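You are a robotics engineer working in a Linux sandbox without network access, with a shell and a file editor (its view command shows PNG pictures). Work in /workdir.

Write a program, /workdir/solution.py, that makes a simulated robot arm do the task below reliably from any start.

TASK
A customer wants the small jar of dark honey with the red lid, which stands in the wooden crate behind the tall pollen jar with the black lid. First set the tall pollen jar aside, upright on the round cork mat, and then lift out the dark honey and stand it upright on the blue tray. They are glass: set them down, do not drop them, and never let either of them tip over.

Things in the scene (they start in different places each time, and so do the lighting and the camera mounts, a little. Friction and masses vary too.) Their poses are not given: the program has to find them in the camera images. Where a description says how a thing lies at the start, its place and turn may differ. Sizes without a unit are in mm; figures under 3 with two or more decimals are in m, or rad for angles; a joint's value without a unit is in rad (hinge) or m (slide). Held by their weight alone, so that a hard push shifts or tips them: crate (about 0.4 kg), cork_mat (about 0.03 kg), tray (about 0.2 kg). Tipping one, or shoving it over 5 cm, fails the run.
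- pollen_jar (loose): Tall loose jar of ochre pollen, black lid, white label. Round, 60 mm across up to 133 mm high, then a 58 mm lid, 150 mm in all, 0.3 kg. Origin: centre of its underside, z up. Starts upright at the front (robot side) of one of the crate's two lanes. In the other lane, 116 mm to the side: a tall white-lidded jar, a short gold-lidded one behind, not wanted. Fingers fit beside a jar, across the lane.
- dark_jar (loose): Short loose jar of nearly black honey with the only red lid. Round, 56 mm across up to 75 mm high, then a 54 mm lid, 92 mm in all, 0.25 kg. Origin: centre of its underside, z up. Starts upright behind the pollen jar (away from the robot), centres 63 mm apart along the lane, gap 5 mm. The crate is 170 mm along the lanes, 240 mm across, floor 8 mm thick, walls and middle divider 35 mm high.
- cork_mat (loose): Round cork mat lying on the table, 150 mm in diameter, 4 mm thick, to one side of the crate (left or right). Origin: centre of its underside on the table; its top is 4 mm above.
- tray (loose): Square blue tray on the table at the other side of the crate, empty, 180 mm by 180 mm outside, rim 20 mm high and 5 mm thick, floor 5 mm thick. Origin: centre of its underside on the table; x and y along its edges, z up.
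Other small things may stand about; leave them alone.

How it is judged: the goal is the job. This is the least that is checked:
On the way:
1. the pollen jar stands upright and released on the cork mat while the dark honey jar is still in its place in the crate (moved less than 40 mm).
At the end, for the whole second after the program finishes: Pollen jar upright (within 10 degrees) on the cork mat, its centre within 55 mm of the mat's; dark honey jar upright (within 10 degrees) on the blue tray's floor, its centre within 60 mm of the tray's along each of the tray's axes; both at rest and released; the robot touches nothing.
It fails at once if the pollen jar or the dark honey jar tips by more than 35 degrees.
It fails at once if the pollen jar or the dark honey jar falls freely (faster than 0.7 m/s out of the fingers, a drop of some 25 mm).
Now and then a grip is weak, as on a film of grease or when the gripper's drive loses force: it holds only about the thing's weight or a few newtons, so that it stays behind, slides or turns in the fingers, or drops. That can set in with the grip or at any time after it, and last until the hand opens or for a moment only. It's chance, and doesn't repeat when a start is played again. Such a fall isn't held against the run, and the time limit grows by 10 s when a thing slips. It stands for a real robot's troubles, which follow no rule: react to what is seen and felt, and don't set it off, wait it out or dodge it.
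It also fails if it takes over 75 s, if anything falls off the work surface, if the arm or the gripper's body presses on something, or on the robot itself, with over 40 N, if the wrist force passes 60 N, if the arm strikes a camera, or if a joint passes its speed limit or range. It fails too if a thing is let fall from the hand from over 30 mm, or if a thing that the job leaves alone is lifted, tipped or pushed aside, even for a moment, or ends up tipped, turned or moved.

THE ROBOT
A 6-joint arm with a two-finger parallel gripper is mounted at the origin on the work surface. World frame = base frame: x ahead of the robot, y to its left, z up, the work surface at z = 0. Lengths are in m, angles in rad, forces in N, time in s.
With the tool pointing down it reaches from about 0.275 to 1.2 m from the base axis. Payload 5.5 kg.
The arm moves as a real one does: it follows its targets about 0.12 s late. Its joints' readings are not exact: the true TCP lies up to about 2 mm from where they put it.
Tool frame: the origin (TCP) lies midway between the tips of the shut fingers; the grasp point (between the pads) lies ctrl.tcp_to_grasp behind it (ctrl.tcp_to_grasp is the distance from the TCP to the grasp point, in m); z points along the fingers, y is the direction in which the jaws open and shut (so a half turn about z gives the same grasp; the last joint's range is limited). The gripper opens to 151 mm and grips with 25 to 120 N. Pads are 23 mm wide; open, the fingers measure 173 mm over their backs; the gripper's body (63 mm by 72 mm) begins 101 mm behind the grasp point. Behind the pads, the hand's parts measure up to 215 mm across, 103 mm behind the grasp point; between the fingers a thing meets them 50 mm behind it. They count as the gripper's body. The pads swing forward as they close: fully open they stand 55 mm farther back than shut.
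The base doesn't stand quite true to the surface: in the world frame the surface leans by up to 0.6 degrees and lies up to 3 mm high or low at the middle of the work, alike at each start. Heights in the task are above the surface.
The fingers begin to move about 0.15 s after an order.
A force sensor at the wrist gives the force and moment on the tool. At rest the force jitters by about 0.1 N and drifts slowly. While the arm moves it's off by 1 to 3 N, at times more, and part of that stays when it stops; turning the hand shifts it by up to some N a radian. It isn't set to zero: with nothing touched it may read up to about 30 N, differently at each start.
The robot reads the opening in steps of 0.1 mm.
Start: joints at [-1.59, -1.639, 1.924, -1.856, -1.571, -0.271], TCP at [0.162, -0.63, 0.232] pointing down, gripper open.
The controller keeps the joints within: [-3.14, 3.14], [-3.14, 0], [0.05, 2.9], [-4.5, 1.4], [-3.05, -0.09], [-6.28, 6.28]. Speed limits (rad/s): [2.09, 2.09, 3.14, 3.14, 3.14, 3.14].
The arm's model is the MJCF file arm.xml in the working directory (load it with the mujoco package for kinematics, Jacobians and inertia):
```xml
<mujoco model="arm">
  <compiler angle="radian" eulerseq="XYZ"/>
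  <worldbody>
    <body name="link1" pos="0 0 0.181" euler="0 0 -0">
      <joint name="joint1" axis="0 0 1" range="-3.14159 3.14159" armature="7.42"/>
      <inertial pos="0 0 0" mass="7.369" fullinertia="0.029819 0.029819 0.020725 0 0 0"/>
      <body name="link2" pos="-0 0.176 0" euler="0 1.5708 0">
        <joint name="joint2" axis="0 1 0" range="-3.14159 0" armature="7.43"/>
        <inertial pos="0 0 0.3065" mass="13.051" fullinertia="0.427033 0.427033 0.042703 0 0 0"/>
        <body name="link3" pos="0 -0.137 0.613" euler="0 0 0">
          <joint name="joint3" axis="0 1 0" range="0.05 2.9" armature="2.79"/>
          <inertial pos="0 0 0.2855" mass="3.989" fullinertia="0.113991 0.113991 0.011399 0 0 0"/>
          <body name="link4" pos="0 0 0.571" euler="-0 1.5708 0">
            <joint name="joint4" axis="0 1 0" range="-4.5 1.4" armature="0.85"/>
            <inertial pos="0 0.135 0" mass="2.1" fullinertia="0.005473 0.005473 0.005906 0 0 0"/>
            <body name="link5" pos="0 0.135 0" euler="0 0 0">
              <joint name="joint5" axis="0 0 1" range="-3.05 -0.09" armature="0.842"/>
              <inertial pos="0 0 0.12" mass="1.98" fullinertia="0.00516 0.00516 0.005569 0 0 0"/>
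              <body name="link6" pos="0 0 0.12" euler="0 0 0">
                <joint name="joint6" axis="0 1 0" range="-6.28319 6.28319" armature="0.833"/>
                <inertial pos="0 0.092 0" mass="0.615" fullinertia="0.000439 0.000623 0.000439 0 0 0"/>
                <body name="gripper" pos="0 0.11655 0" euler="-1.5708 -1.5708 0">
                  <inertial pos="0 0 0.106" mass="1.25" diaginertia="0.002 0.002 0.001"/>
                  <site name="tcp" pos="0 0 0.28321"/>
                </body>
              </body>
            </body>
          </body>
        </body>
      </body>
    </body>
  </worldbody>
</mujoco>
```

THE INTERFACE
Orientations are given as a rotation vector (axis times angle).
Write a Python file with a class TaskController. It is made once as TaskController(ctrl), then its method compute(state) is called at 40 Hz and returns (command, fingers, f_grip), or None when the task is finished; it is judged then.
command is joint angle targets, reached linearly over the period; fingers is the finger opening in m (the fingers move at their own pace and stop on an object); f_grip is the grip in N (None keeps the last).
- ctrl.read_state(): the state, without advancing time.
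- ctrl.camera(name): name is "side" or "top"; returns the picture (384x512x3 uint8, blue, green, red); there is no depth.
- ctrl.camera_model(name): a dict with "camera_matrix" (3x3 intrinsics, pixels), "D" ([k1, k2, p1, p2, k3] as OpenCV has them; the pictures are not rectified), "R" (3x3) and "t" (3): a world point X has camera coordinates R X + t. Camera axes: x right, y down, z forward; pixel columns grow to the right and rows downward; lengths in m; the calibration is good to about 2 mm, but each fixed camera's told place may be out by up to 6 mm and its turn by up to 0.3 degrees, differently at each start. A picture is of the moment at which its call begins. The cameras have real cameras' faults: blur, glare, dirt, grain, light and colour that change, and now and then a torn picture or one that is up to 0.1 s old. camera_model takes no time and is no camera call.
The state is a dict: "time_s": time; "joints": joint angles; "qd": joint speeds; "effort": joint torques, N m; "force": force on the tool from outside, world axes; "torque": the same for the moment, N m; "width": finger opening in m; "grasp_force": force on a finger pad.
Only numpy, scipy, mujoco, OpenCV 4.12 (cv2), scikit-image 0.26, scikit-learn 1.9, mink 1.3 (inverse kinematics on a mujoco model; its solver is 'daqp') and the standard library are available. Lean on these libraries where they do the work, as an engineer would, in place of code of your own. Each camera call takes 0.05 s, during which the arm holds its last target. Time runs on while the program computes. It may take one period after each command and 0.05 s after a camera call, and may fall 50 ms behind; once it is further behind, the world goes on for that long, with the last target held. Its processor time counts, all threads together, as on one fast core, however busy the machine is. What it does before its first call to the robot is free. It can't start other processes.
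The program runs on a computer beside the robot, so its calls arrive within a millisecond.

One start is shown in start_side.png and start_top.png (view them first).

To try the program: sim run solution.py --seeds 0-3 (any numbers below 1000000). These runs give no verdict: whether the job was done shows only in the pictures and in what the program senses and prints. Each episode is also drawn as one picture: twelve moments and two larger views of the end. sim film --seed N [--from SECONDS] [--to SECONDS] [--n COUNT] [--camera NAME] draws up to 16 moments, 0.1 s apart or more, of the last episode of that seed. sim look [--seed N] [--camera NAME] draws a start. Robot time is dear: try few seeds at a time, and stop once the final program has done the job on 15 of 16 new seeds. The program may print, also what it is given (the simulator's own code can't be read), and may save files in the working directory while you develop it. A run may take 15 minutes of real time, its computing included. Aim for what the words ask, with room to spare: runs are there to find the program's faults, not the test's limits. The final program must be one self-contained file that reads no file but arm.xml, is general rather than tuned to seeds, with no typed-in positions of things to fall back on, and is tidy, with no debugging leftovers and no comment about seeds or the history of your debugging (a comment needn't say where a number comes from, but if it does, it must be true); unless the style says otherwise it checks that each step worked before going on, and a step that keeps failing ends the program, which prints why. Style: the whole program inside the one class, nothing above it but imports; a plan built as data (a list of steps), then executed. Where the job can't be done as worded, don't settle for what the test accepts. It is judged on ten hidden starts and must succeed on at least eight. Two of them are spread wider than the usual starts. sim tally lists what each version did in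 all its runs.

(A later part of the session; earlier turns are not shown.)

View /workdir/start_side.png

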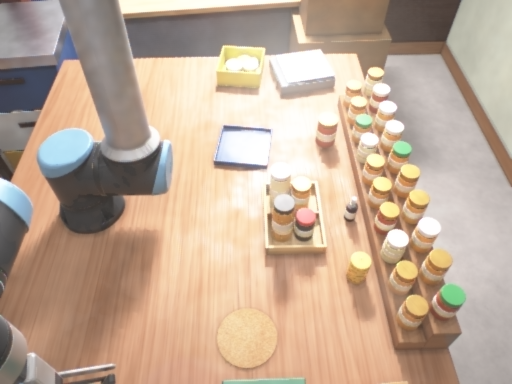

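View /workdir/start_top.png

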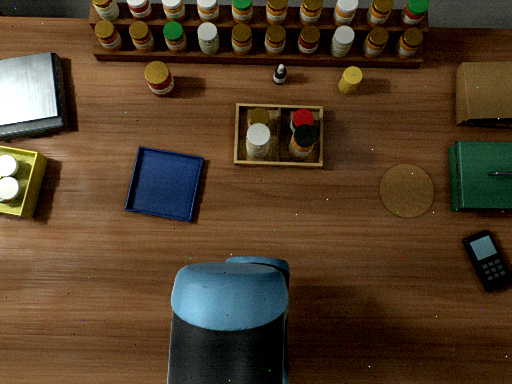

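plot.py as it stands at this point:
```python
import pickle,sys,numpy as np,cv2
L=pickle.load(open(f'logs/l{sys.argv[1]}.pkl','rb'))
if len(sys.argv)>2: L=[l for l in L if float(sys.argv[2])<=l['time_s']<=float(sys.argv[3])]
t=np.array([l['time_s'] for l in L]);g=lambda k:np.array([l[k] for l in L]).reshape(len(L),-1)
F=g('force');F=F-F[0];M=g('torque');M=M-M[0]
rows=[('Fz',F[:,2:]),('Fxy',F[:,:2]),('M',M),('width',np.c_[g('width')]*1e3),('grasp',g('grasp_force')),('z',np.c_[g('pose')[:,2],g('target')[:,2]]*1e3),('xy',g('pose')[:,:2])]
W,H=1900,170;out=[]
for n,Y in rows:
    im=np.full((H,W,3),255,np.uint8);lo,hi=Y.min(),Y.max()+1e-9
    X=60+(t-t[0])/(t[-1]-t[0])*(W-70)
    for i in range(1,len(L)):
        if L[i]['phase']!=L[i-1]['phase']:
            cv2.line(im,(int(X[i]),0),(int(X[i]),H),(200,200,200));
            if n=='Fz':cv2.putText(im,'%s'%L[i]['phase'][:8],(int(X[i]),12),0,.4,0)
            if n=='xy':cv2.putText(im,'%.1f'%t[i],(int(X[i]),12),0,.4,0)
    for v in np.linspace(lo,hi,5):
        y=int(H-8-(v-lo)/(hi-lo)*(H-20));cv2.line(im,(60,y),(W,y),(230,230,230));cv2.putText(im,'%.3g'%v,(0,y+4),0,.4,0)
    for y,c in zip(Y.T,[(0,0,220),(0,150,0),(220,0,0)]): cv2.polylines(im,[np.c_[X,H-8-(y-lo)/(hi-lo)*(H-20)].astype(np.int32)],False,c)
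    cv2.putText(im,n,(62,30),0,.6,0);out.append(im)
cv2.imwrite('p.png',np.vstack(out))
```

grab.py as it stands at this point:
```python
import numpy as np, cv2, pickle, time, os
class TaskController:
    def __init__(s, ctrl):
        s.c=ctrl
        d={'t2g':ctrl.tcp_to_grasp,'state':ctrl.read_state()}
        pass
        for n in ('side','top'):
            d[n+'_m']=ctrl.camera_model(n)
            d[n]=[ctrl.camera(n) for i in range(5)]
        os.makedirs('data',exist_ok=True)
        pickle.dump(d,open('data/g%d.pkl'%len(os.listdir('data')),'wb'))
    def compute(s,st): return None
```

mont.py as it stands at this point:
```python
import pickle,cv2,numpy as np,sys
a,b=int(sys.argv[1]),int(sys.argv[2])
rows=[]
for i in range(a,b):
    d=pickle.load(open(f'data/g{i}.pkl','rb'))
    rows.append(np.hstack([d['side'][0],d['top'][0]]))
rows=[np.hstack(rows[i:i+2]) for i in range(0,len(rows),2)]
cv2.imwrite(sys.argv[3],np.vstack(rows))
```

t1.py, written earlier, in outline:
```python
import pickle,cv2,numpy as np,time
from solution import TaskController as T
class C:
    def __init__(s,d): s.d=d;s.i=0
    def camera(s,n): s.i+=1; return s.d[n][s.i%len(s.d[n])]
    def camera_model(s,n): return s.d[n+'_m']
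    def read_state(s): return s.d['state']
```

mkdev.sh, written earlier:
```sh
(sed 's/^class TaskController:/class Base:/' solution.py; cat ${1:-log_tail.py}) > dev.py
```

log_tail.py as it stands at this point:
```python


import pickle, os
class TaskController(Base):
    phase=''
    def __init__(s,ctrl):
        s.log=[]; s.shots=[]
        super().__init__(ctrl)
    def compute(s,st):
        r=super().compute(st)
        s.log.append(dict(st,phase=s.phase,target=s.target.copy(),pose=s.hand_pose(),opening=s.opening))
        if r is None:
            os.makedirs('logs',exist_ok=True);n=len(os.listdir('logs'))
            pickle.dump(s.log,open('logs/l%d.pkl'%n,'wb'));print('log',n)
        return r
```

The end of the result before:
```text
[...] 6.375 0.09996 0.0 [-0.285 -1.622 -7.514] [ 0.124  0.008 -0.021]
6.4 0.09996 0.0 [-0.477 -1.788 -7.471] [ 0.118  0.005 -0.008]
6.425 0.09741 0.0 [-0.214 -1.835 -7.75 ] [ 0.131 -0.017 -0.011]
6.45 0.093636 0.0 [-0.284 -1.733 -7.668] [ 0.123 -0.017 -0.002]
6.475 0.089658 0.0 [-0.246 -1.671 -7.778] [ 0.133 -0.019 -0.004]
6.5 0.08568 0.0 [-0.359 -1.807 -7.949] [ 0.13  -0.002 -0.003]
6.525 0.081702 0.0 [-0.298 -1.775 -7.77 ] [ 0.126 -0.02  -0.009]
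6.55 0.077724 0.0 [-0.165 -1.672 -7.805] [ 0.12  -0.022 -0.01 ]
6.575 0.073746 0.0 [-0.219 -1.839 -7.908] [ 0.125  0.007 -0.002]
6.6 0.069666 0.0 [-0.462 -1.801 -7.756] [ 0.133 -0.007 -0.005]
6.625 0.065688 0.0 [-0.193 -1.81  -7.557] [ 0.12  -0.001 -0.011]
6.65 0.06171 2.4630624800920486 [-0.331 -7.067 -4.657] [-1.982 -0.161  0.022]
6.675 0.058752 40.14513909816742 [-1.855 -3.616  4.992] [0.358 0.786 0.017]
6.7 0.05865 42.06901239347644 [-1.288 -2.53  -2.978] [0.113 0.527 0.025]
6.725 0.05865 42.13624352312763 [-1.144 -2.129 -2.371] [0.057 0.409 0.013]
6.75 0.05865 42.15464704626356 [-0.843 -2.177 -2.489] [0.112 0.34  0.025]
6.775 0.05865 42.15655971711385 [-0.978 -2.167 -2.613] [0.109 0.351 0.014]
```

```bash
cd /workdir; cat > log_tail.py <<'E'


import pickle, os
class Logged(Base):
    phase=''
    def __init__(s,ctrl):
        os.makedirs('logs',exist_ok=True);s.n=len(os.listdir('logs'));s.f=open('logs/l%d.pkl'%s.n,'wb',buffering=0);print('log',s.n)
        super().__init__(ctrl)
    def compute(s,st):
        r=super().compute(st)
        s.f.write(pickle.dumps(dict(st,phase=s.phase,target=s.target.copy(),pose=s.hand_pose(),opening=s.opening)))
        return r
TaskController=Logged
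E
cat > lg.py <<'E'
import pickle
def load(n):
    f=open(f'logs/l{n}.pkl','rb');L=[]
    while 1:
        try:x=pickle.load(f)
        except Exception:return L
        if isinstance(x,list):return x
        L.append(x)
E
sed -i '2s/.*/from lg import load;L=load(sys.argv[1])/' plot.py
cat log_tail.py > exp_tail.py; cat >> exp_tail.py <<'E'
class TaskController(Logged):
    def run(self):
        self.survey()
        yaw = self.yaw + np.pi * np.round((self.target[3] + np.pi / 2 - self.yaw) / np.pi)
        p=self.pos['pollen jar'];self.opening=.085
        yield from self.move([[*self.target[:2], .24, self.target[3]], [*p, .24, yaw]], .35)
        for d in (.054,.044,.036,.030,.026,.022,.018,.040,.034):
            z=.158-d;self.phase='d%d'%(d*1e3)
            yield from self.move([[*p,z,yaw]],.1,ease=.15)
            yield from self.wait(.3)
            f0=self.state['force'][2]
            for self.opening in np.arange(.075,.05,-.001): yield True
            self.opening=.03
            yield from self.wait(.3)
            self.phase='lift'
            yield from self.move([[*p,z+.02,yaw]],.04,ease=.15)
            yield from self.wait(2.5)
            print(d,self.state['width'],self.state['grasp_force'],self.state['force'][2]-f0)
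            self.phase='low'
            yield from self.move([[*p,z-.004,yaw]],.015,lambda:self.state['force'][2]-f0>1,ease=.1)
            self.opening=.085
            yield from self.wait(.4)
E
sh mkdev.sh exp_tail.py; sim run dev.py --seeds 4-5
```

```text
seed 4: ran (68.5 s, 0.42 s of it while the program computed)
  peaks (forces smoothed over 0.04 s; joint_speed as a share of its limit): {'wrist_N': 12.97, 'joint_speed': 0.35}
  printed:
    log 2
    pollen [0.5535 0.0265] dark [0.617  0.0145] sh [0.0015 0.002 ] 0.69 0.63 0.71 crate 0.75 [0.6   0.076] -0.222 mat [0.522 0.43 ] 1.50 0.97 tray [ 0.466 -0.266] [0.005 0.002] 2.24 1.77 0.89
    0.054 0.05865 42.84676987612329 -3.3910830542123116
    0.044 0.058242 42.88018989376724 -2.6802758021153483
    0.036 0.057833999999999997 42.89287677034736 -2.7884119484214582
    0.03 0.057426 42.883936017751694 -2.821609397644334
    0.026 0.056813999999999996 42.86012920551002 -2.974554577069841
    0.022 0.055998 42.63957025017589 -3.0092961129711666
    0.018 0.055793999999999996 42.652162592858076 -3.171581961788749
    0.04 0.058038 42.887992809992284 -2.9824748481449372
    0.034 0.057732 42.893122136592865 -2.775824107171548
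seed 5: ran (67.29 s, 0.44 s of it while the program computed)
  peaks (forces smoothed over 0.04 s; joint_speed as a share of its limit): {'wrist_N': 12.77, 'joint_speed': 0.34}
  printed:
    log 3
    pollen [0.567  0.0255] dark [0.633 0.02 ] sh [0.    0.004] 0.71 0.63 0.53 crate 0.71 [ 0.599 -0.035] -0.118 mat [ 0.516 -0.422] 1.75 0.89 tray [0.452 0.302] [0.005 0.014] 1.62 0.40 0.84
    0.054 0.05865 42.77978831960354 -2.7268224011998963
    0.044 0.058242 42.81231076922268 -2.9214552819515296
    0.036 0.057833999999999997 42.83251594752073 -2.558389464851248
    0.03 0.057426 42.81943090260029 -2.3485885135719373
    0.026 0.056813999999999996 42.79046164825559 -2.866198474040817
    0.022 0.055998 42.54168739076704 -2.5485087765891006
    0.018 0.055793999999999996 42.586861196905375 -2.7627187970345455
    0.04 0.058038 42.820885630790144 -2.8067671101782388
    0.034 0.056406 24.045179533422925 -1.9508108180769406
seed 4 drawn, picture: /workdir/pics/film_17_4.png
seed 5 drawn, picture: /workdir/pics/film_17_5.png
2 run
```

```bash
cd /workdir; python plot.py 3 53 68; python - <<'E'
from lg import *;import numpy as np
np.set_printoptions(precision=2,suppress=True,linewidth=200)
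L=load(3);p=None
for l in L:
    if l['time_s']>60.5:
        k=(l['width'],round(l['grasp_force']/1))
        if k!=p: print(round(l['time_s'],3),l['phase'],'%.2f %.2f'%(l['width']*1e3,l['grasp_force']),l['force'],l['torque'],round(l['pose'][2]*1e3,1))
        p=k
E
```

View /workdir/p.png

```text
60.517 d34 84.97 0.00 [ 0.8  -6.75 -1.03] [-0.46 -0.08  0.1 ] 118.5
61.292 d34 82.42 0.00 [ 0.84 -6.85 -1.34] [-0.47 -0.09  0.11] 124.0
61.317 d34 78.64 0.00 [ 0.83 -6.91 -1.19] [-0.47 -0.09  0.09] 124.0
61.342 d34 74.66 0.00 [ 0.81 -6.86 -1.47] [-0.47 -0.08  0.1 ] 124.0
61.367 d34 72.42 0.00 [ 0.72 -6.89 -1.22] [-0.46 -0.06  0.1 ] 124.0
61.392 d34 71.30 0.00 [ 0.84 -6.85 -1.17] [-0.45 -0.08  0.12] 124.0
61.417 d34 70.18 0.00 [ 0.7  -6.83 -1.3 ] [-0.46 -0.07  0.11] 124.0
61.442 d34 69.26 0.00 [ 0.8  -6.81 -1.25] [-0.46 -0.09  0.1 ] 124.0
61.467 d34 68.24 0.00 [ 0.82 -6.85 -1.05] [-0.45 -0.07  0.11] 124.0
61.492 d34 67.22 0.00 [ 0.64 -6.69 -1.18] [-0.47 -0.07  0.11] 124.0
61.517 d34 66.20 0.00 [ 0.72 -6.91 -1.2 ] [-0.47 -0.06  0.1 ] 124.0
61.542 d34 65.18 0.00 [ 0.82 -6.78 -1.17] [-0.47 -0.07  0.12] 124.0
61.567 d34 64.26 0.00 [ 0.83 -6.77 -1.21] [-0.47 -0.07  0.11] 124.0
61.592 d34 63.24 0.00 [ 0.84 -6.89 -1.06] [-0.46 -0.08  0.1 ] 124.0
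61.617 d34 62.22 0.00 [ 0.81 -6.8  -1.23] [-0.46 -0.07  0.1 ] 124.0
61.642 d34 61.20 0.00 [ 0.75 -6.97 -1.26] [-0.47 -0.07  0.11] 124.0
61.667 d34 60.18 0.00 [ 0.84 -6.94 -1.  ] [-0.46 -0.08  0.1 ] 124.0
61.692 d34 59.36 9.20 [-0.29 -6.14  4.27] [-0.12  0.3   0.11] 124.1
61.717 d34 58.75 22.15 [-0.49 -5.91  5.25] [-0.06  0.37  0.11] 124.3
61.742 d34 58.04 35.56 [-0.84 -5.63  6.71] [0.03 0.53 0.11] 124.4
61.767 d34 57.83 40.90 [-1.2  -5.8   6.09] [0.04 0.63 0.11] 124.6
61.842 d34 57.73 42.36 [-0.99 -6.8   3.04] [-0.41  0.47  0.09] 124.5
61.867 d34 57.73 42.57 [-0.51 -6.53  3.35] [-0.27  0.4   0.1 ] 124.4
61.942 d34 58.04 36.88 [ 1.66 -6.9  -2.28] [-0.45 -0.26  0.1 ] 124.3
61.967 d34 58.45 27.65 [ 0.88 -6.96 -0.03] [-0.46 -0.15  0.11] 124.2
61.992 d34 58.55 25.30 [ 1.12 -6.74 -0.23] [-0.45 -0.23  0.1 ] 124.2
62.042 lift 58.65 24.22 [ 0.75 -6.74  0.1 ] [-0.43 -0.15  0.1 ] 124.2
62.317 lift 58.65 23.36 [ 1.05 -6.71 -3.7 ] [-0.48 -0.11  0.11] 124.8
62.367 lift 58.65 22.25 [ 1.04 -7.23 -3.28] [-0.47 -0.12  0.1 ] 126.0
62.392 lift 58.65 21.48 [ 1.06 -6.69 -3.18] [-0.48 -0.14  0.1 ] 126.7
62.442 lift 58.65 19.64 [ 0.93 -6.55 -2.98] [-0.54 -0.08  0.11] 128.4
62.467 lift 58.55 18.59 [ 0.88 -6.74 -2.61] [-0.54 -0.07  0.11] 129.4
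62.492 lift 58.55 17.44 [ 1.11 -6.7  -2.75] [-0.55 -0.08  0.1 ] 130.4
62.517 lift 58.55 16.18 [ 0.85 -6.89 -2.56] [-0.54 -0.07  0.1 ] 131.3
62.542 lift 58.55 14.81 [ 0.71 -6.92 -2.72] [-0.54 -0.07  0.11] 132.3
62.567 lift 58.24 18.86 [ 1.   -6.77 -2.84] [-0.52 -0.09  0.11] 133.3
62.592 lift 57.83 21.79 [ 0.53 -7.   -3.31] [-0.52 -0.11  0.1 ] 134.3
62.617 lift 57.43 23.08 [ 0.7  -7.15 -3.31] [-0.51 -0.1   0.09] 135.3
62.642 lift 56.81 23.37 [ 0.54 -7.08  0.04] [-0.48 -0.06  0.1 ] 136.3
62.692 lift 56.71 23.83 [ 0.82 -7.17 -3.44] [-0.47 -0.1   0.1 ] 138.4
62.742 lift 56.61 24.01 [ 1.41 -6.82 -3.29] [-0.49 -0.11  0.09] 140.2
62.817 lift 56.51 24.03 [ 1.21 -6.73 -2.97] [-0.51 -0.09  0.11] 142.4
62.942 lift 56.41 24.04 [ 1.02 -7.06 -2.8 ] [-0.51 -0.11  0.1 ] 143.7
65.767 low 59.06 0.00 [ 0.59 -6.72 -1.51] [-0.46 -0.03  0.11] 143.6
65.792 low 62.83 0.00 [ 0.8  -6.86 -0.88] [-0.45 -0.08  0.1 ] 143.6
65.817 low 66.81 0.00 [ 0.82 -6.76 -0.99] [-0.46 -0.08  0.09] 143.7
65.842 low 70.79 0.00 [ 0.8  -6.84 -0.77] [-0.46 -0.07  0.1 ] 143.7
65.867 low 74.77 0.00 [ 0.97 -6.87 -0.94] [-0.47 -0.07  0.1 ] 143.7
65.892 low 78.74 0.00 [ 0.89 -6.72 -0.81] [-0.46 -0.07  0.11] 143.7
65.917 low 82.72 0.00 [ 0.7  -6.89 -0.97] [-0.47 -0.07  0.11] 143.7
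65.942 low 84.66 0.00 [ 0.95 -6.91 -1.  ] [-0.46 -0.09  0.11] 143.7
65.967 low 84.97 0.00 [ 0.75 -6.89 -1.26] [-0.46 -0.08  0.1 ] 143.7
```

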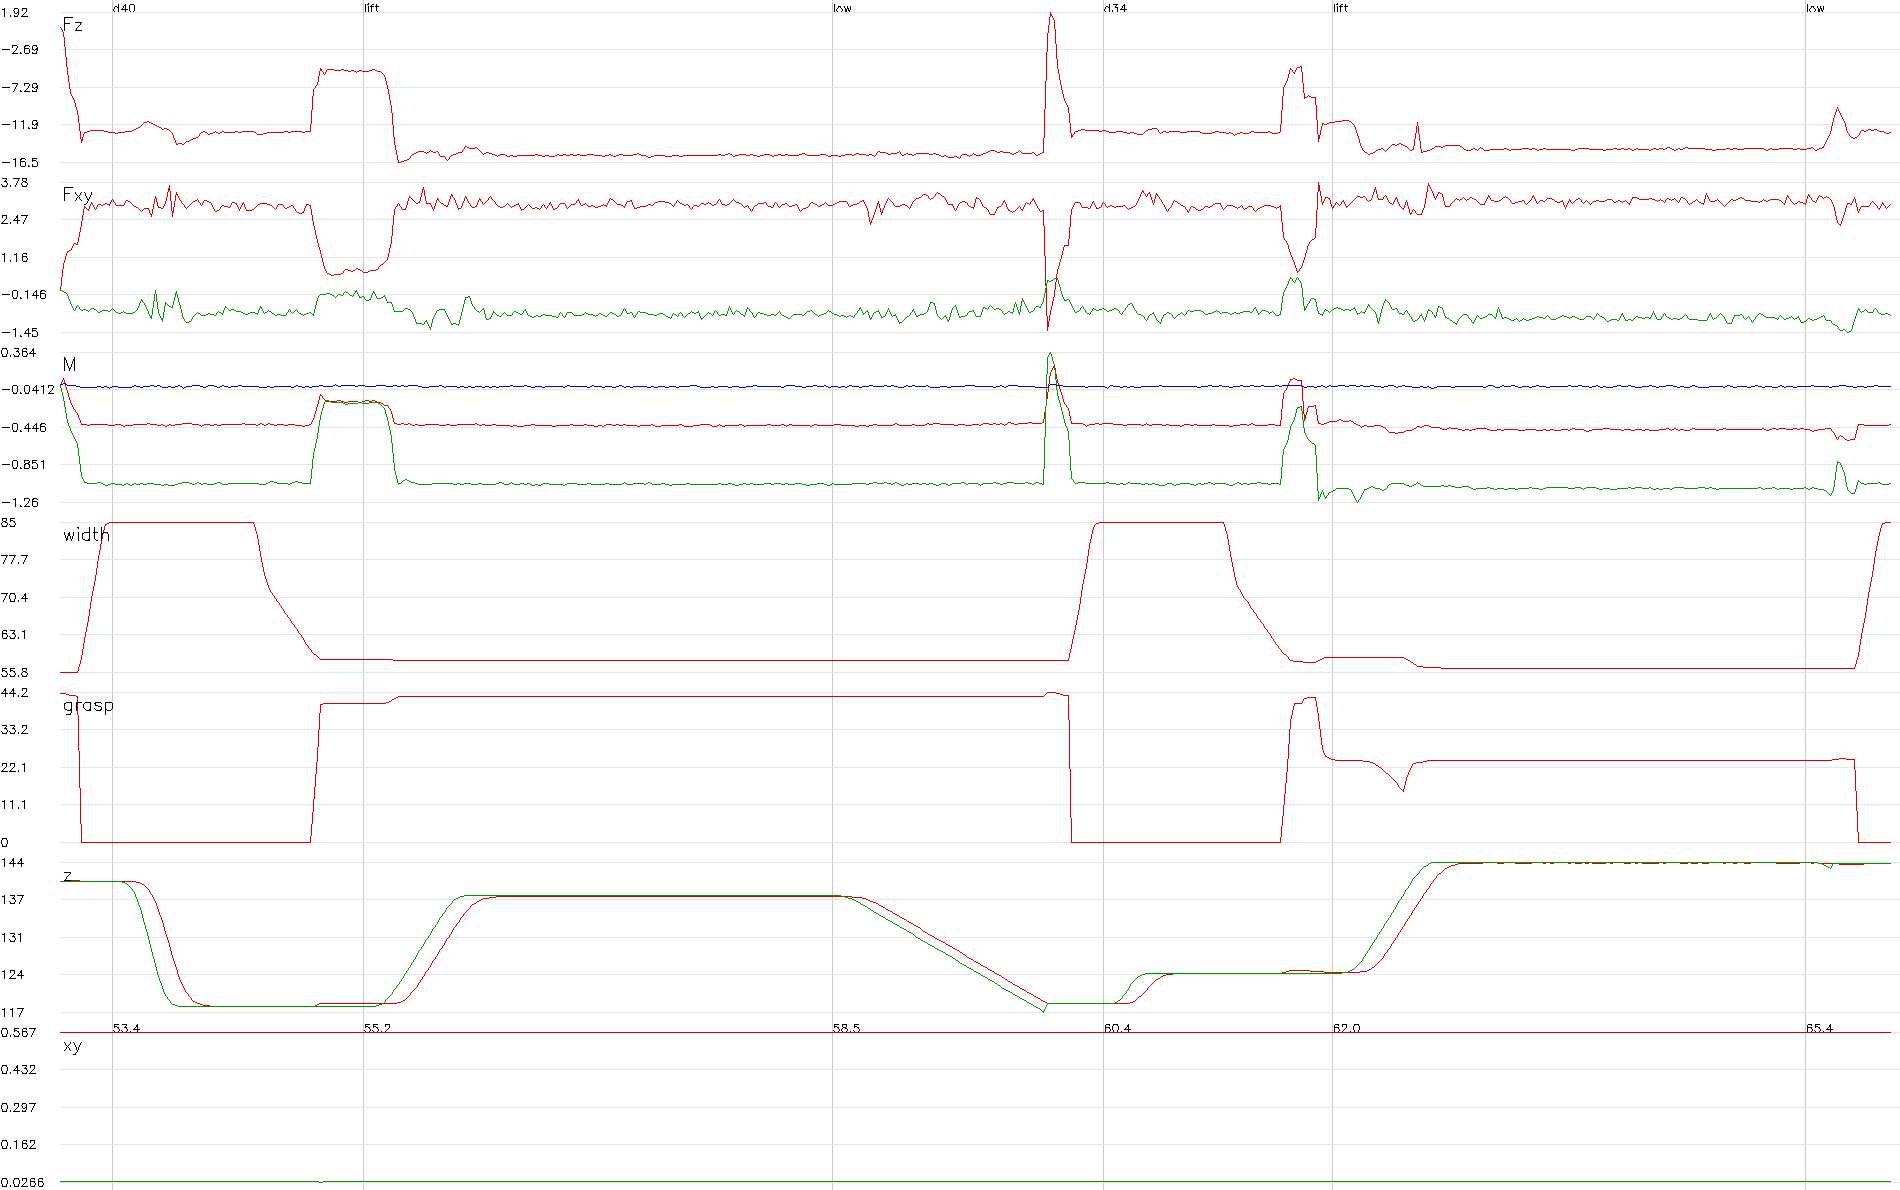

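```bash
cd /workdir; sim run grab.py --seeds 12-23 | grep -c ran; python mont.py 12 18 m0.png; python mont.py 18 24 m1.png; cat > t5.py <<'E'
from t1 import *
def signed(s,view,radius,soft):
    view = cv2.GaussianBlur(view, (0, 0), 1.2)
    gx, gy = cv2.Sobel(view, -1, 0, 1) / 8, cv2.Sobel(view, -1, 1, 0) / 8
    n=np.sqrt(gx*gx+gy*gy+soft**2)
    reach = int(radius / .002) + 4
    x, y = np.mgrid[-reach:reach + 1, -reach:reach + 1].astype(np.float32)
    r=np.hypot(x,y)+1e-6;ring = np.exp(-(r - radius / .002) ** 2/2);ring /= ring.sum()
    return np.linalg.norm(cv2.filter2D(gx/n,-1,ring*x/r)+cv2.filter2D(gy/n,-1,ring*y/r),axis=2)/3**.5
def two(s,m,r=.04):
    p,a=s.peak(m);q,b=s.peak(m*(s.distance_map(p)>r));return '%s %.2f/%.2f'%(p.round(3),a,b)
np.set_printoptions(precision=3)
for i in range(24):
    d=pickle.load(open(f'data/g{i}.pkl','rb'));s=T(C(d));s.photograph()
    V={c:s.plan_view(c,.004) for c in s.CAMERAS}
    a,b=[signed(s,V[c],.075,.01) for c in s.CAMERAS]
    u,v=[s.ring_score(V[c],.075,.02) for c in s.CAMERAS]
    bl=[s.disc_mean(np.clip(np.minimum(-x[...,2],-x[...,1]-x[...,2])+.1,0,.5)*2,.085) for x in V.values()]
    print(i,two(s,a*u),two(s,b*v),two(s,np.sqrt(a*u)+ndimage.maximum_filter(np.sqrt(b*v),13)),'| tray',two(s,bl[0],.17),two(s,bl[0]*(bl[1]+.3),.17))
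E
python t5.py
```

View /workdir/m0.png

View /workdir/m1.png

```text
12
Traceback (most recent call last):
  File "/workdir/t5.py", line 19, in <module>
    print(i,two(s,a*u),two(s,b*v),two(s,np.sqrt(a*u)+ndimage.maximum_filter(np.sqrt(b*v),13)),'| tray',two(s,bl[0],.17),two(s,bl[0]*(bl[1]+.3),.17))
                                                     ^^^^^^^
NameError: name 'ndimage' is not defined
```

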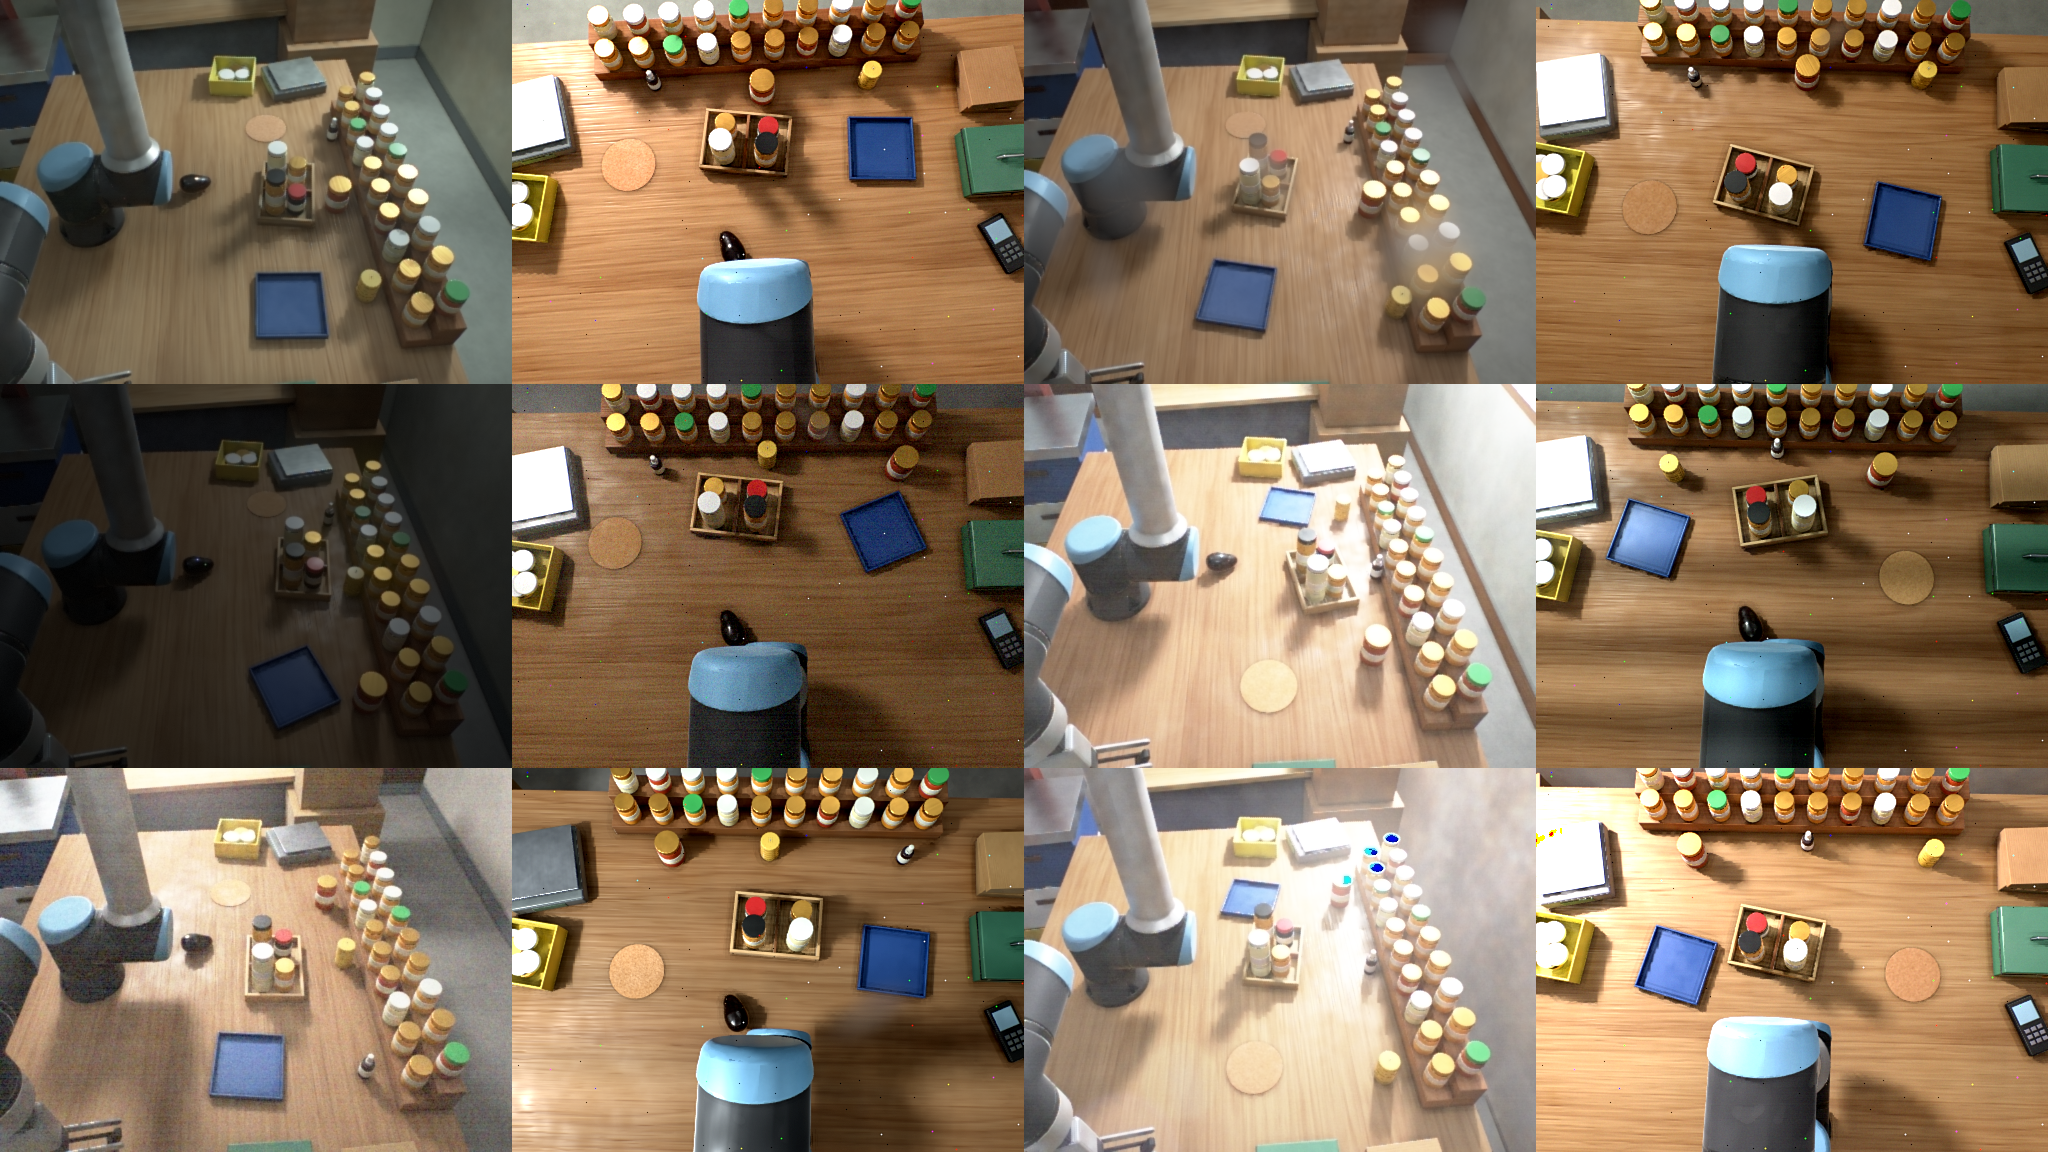

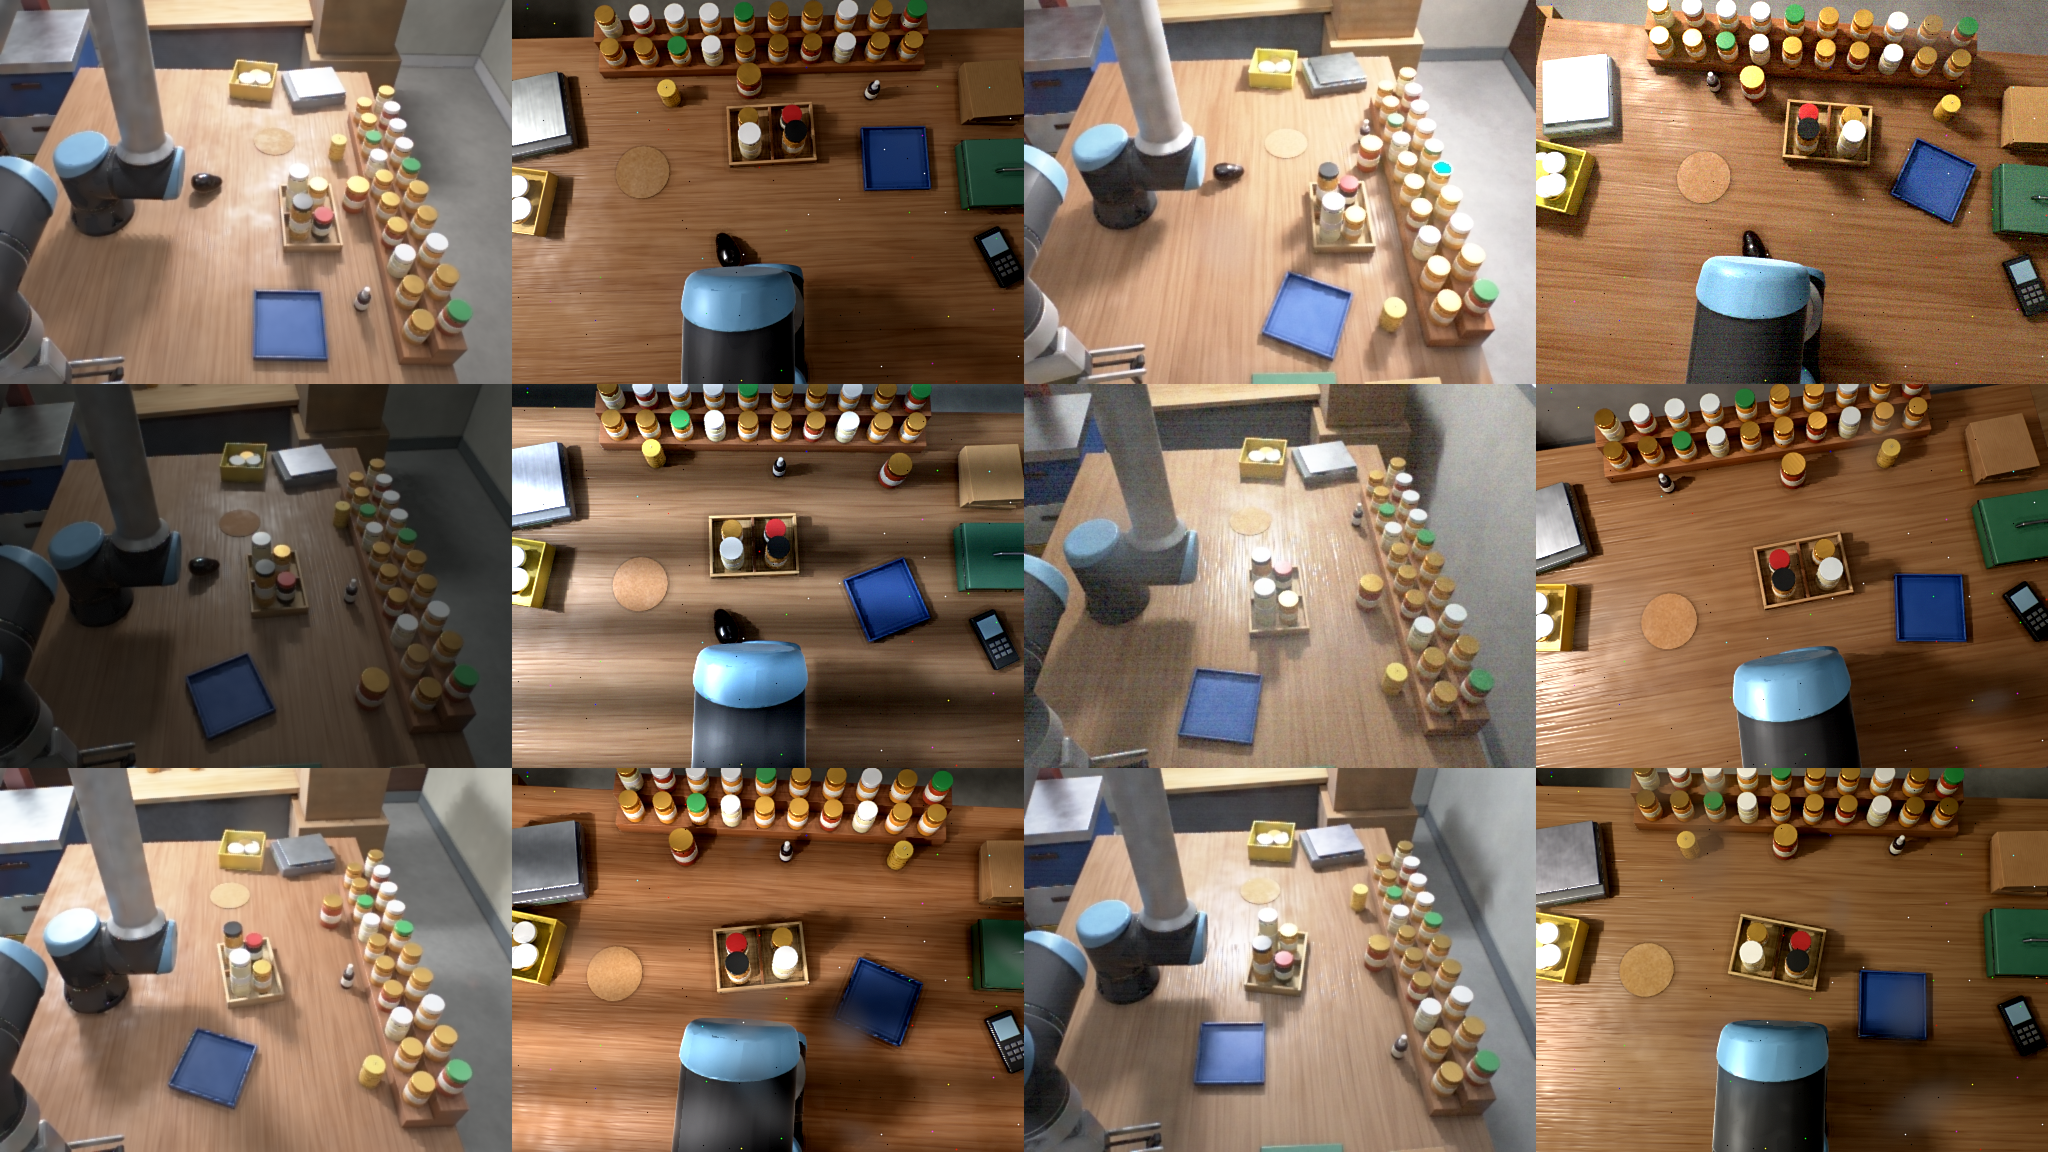

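```bash
cd /workdir; sed -i '1a from scipy import ndimage' t5.py; python t5.py; cat > t6.py <<'E'
from t1 import *
ims=[]
for i in (15,16,18,20):
  d=pickle.load(open(f'data/g{i}.pkl','rb'));s=T(C(d))
  col=[]
  for c in s.CAMERAS:
    im=np.median(d[c],0);u,v=s.project(c,np.array([.31,.08,.02])).astype(int)
    im=im[v-25:v+25,u-28:u+28];im=cv2.resize((255*(im/im.max())**.6).astype(np.uint8),None,fx=8,fy=8,interpolation=cv2.INTER_CUBIC)
    for x in np.arange(.25,.38,.02):
      for y in np.arange(.02,.15,.02):
        p=s.project(c,np.array([x,y,0]));cv2.circle(im,tuple(((p-[u-28,v-25]+.5)*8).astype(int)),2,(0,255,0),-1)
    a,b=[tuple(((s.project(c,np.array([.25,.08,z]))-[u-28,v-25]+.5)*8).astype(int)) for z in (0,.04)];cv2.line(im,a,b,(0,0,255),2)
    col.append(im)
  ims.append(np.vstack(col))
cv2.imwrite('o.png',np.hstack(ims))
E
python t6.py
```

View /workdir/o.png

```text
0 [ 0.482 -0.29 ] 0.63/0.21 [ 0.476 -0.292] 0.28/0.18 [ 0.482 -0.29 ] 1.32/0.86 | tray [0.426 0.386] 1.00/0.97 [0.446 0.376] 0.66/0.34
1 [0.374 0.38 ] 0.50/0.23 [0.38  0.368] 0.57/0.15 [0.374 0.38 ] 1.46/0.87 | tray [ 0.406 -0.318] 1.00/0.99 [ 0.41  -0.326] 1.30/0.59
2 [0.488 0.324] 0.42/0.16 [0.482 0.318] 0.16/0.15 [0.488 0.324] 1.05/0.72 | tray [ 0.528 -0.336] 1.00/0.85 [ 0.532 -0.336] 1.30/0.36
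3 [ 0.474 -0.274] 0.36/0.23 [0.518 0.43 ] 0.71/0.18 [0.52 0.43] 1.32/1.01 | tray [ 0.462 -0.272] 1.00/0.90 [ 0.466 -0.26 ] 1.30/0.28
4 [ 0.466 -0.338] 0.34/0.20 [0.412 0.356] 0.26/0.22 [ 0.466 -0.338] 0.99/0.94 | tray [0.394 0.352] 1.00/0.95 [0.386 0.37 ] 0.60/0.31
5 [ 0.516 -0.422] 0.79/0.18 [ 0.518 -0.42 ] 0.66/0.25 [ 0.516 -0.422] 1.70/0.92 | tray [0.448 0.308] 1.00/0.99 [0.464 0.312] 0.94/0.32
6 [0.336 0.402] 0.43/0.13 [0.344 0.412] 0.44/0.11 [0.336 0.402] 1.32/0.67 | tray [ 0.396 -0.278] 1.00/0.88 [ 0.408 -0.272] 1.30/0.37
7 [0.436 0.35 ] 0.49/0.31 [0.434 0.35 ] 0.25/0.25 [0.436 0.35 ] 1.20/0.92 | tray [ 0.472 -0.342] 1.00/0.87 [ 0.472 -0.34 ] 1.30/0.29
8 [0.416 0.278] 0.72/0.32 [0.414 0.274] 0.20/0.17 [0.416 0.278] 1.29/0.97 | tray [ 0.412 -0.416] 1.00/0.77 [ 0.412 -0.406] 1.30/0.30
9 [ 0.438 -0.296] 0.49/0.20 [ 0.428 -0.296] 0.45/0.22 [ 0.438 -0.296] 1.37/0.85 | tray [0.452 0.396] 0.99/0.71 [0.448 0.408] 1.28/0.22
10 [ 0.412 -0.282] 0.72/0.21 [ 0.412 -0.274] 0.56/0.18 [ 0.412 -0.282] 1.60/0.86 | tray [0.482 0.398] 1.00/0.86 [0.488 0.412] 1.13/0.30
11 [0.518 0.168] 0.31/0.29 [0.332 0.442] 0.19/0.16 [ 0.354 -0.232] 0.88/0.83 | tray [0.34  0.436] 0.69/0.58 [0.354 0.444] 0.88/0.19
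12 [0.568 0.382] 0.30/0.24 [0.558 0.386] 0.38/0.16 [0.568 0.382] 1.16/0.88 | tray [ 0.56  -0.328] 1.00/0.81 [ 0.56  -0.322] 1.30/0.31
13 [0.392 0.408] 0.24/0.21 [0.396 0.41 ] 0.19/0.13 [0.392 0.408] 0.92/0.82 | tray [ 0.378 -0.284] 1.00/0.87 [ 0.378 -0.284] 1.30/0.40
14 [0.562 0.438] 0.41/0.16 [0.55 0.44] 0.31/0.22 [0.562 0.438] 1.20/0.77 | tray [ 0.578 -0.31 ] 1.00/0.85 [ 0.578 -0.31 ] 1.30/0.42
15 [ 0.45  -0.314] 0.61/0.20 [ 0.45  -0.322] 0.49/0.16 [ 0.45  -0.314] 1.49/0.78 | tray [0.536 0.394] 1.00/0.79 [0.538 0.412] 0.88/0.32
16 [0.416 0.382] 0.47/0.24 [0.42  0.378] 0.21/0.19 [0.416 0.382] 1.15/0.86 | tray [ 0.45  -0.322] 1.00/0.61 [ 0.458 -0.316] 1.30/0.19
17 [ 0.41 -0.31] 0.45/0.18 [ 0.41  -0.306] 0.17/0.16 [ 0.41 -0.31] 1.08/0.73 | tray [0.418 0.334] 1.00/0.72 [0.414 0.35 ] 1.13/0.24
18 [0.54  0.346] 0.36/0.33 [0.538 0.336] 0.41/0.16 [0.54  0.346] 1.24/0.93 | tray [ 0.56  -0.364] 1.00/0.93 [ 0.56 -0.36] 1.30/0.47
19 [0.5   0.258] 0.28/0.19 [0.502 0.262] 0.45/0.17 [0.5   0.258] 1.20/0.85 | tray [ 0.536 -0.384] 1.00/0.79 [ 0.54  -0.376] 1.30/0.30
20 [0.43  0.334] 0.55/0.21 [0.432 0.326] 0.78/0.16 [0.43  0.334] 1.62/0.85 | tray [ 0.38  -0.336] 1.00/0.98 [ 0.386 -0.342] 1.30/0.44
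21 [0.41  0.344] 0.44/0.32 [0.402 0.326] 0.35/0.13 [0.41  0.342] 1.17/0.89 | tray [ 0.33 -0.36] 1.00/0.87 [ 0.33  -0.358] 1.30/0.32
22 [0.406 0.426] 0.56/0.21 [0.402 0.436] 0.52/0.15 [0.406 0.426] 1.47/0.73 | tray [ 0.364 -0.292] 1.00/0.97 [ 0.364 -0.284] 1.30/0.41
23 [0.414 0.398] 0.42/0.25 [0.402 0.394] 0.26/0.18 [0.414 0.398] 1.16/0.89 | tray [ 0.324 -0.282] 1.00/0.75 [ 0.324 -0.278] 1.30/0.33
```

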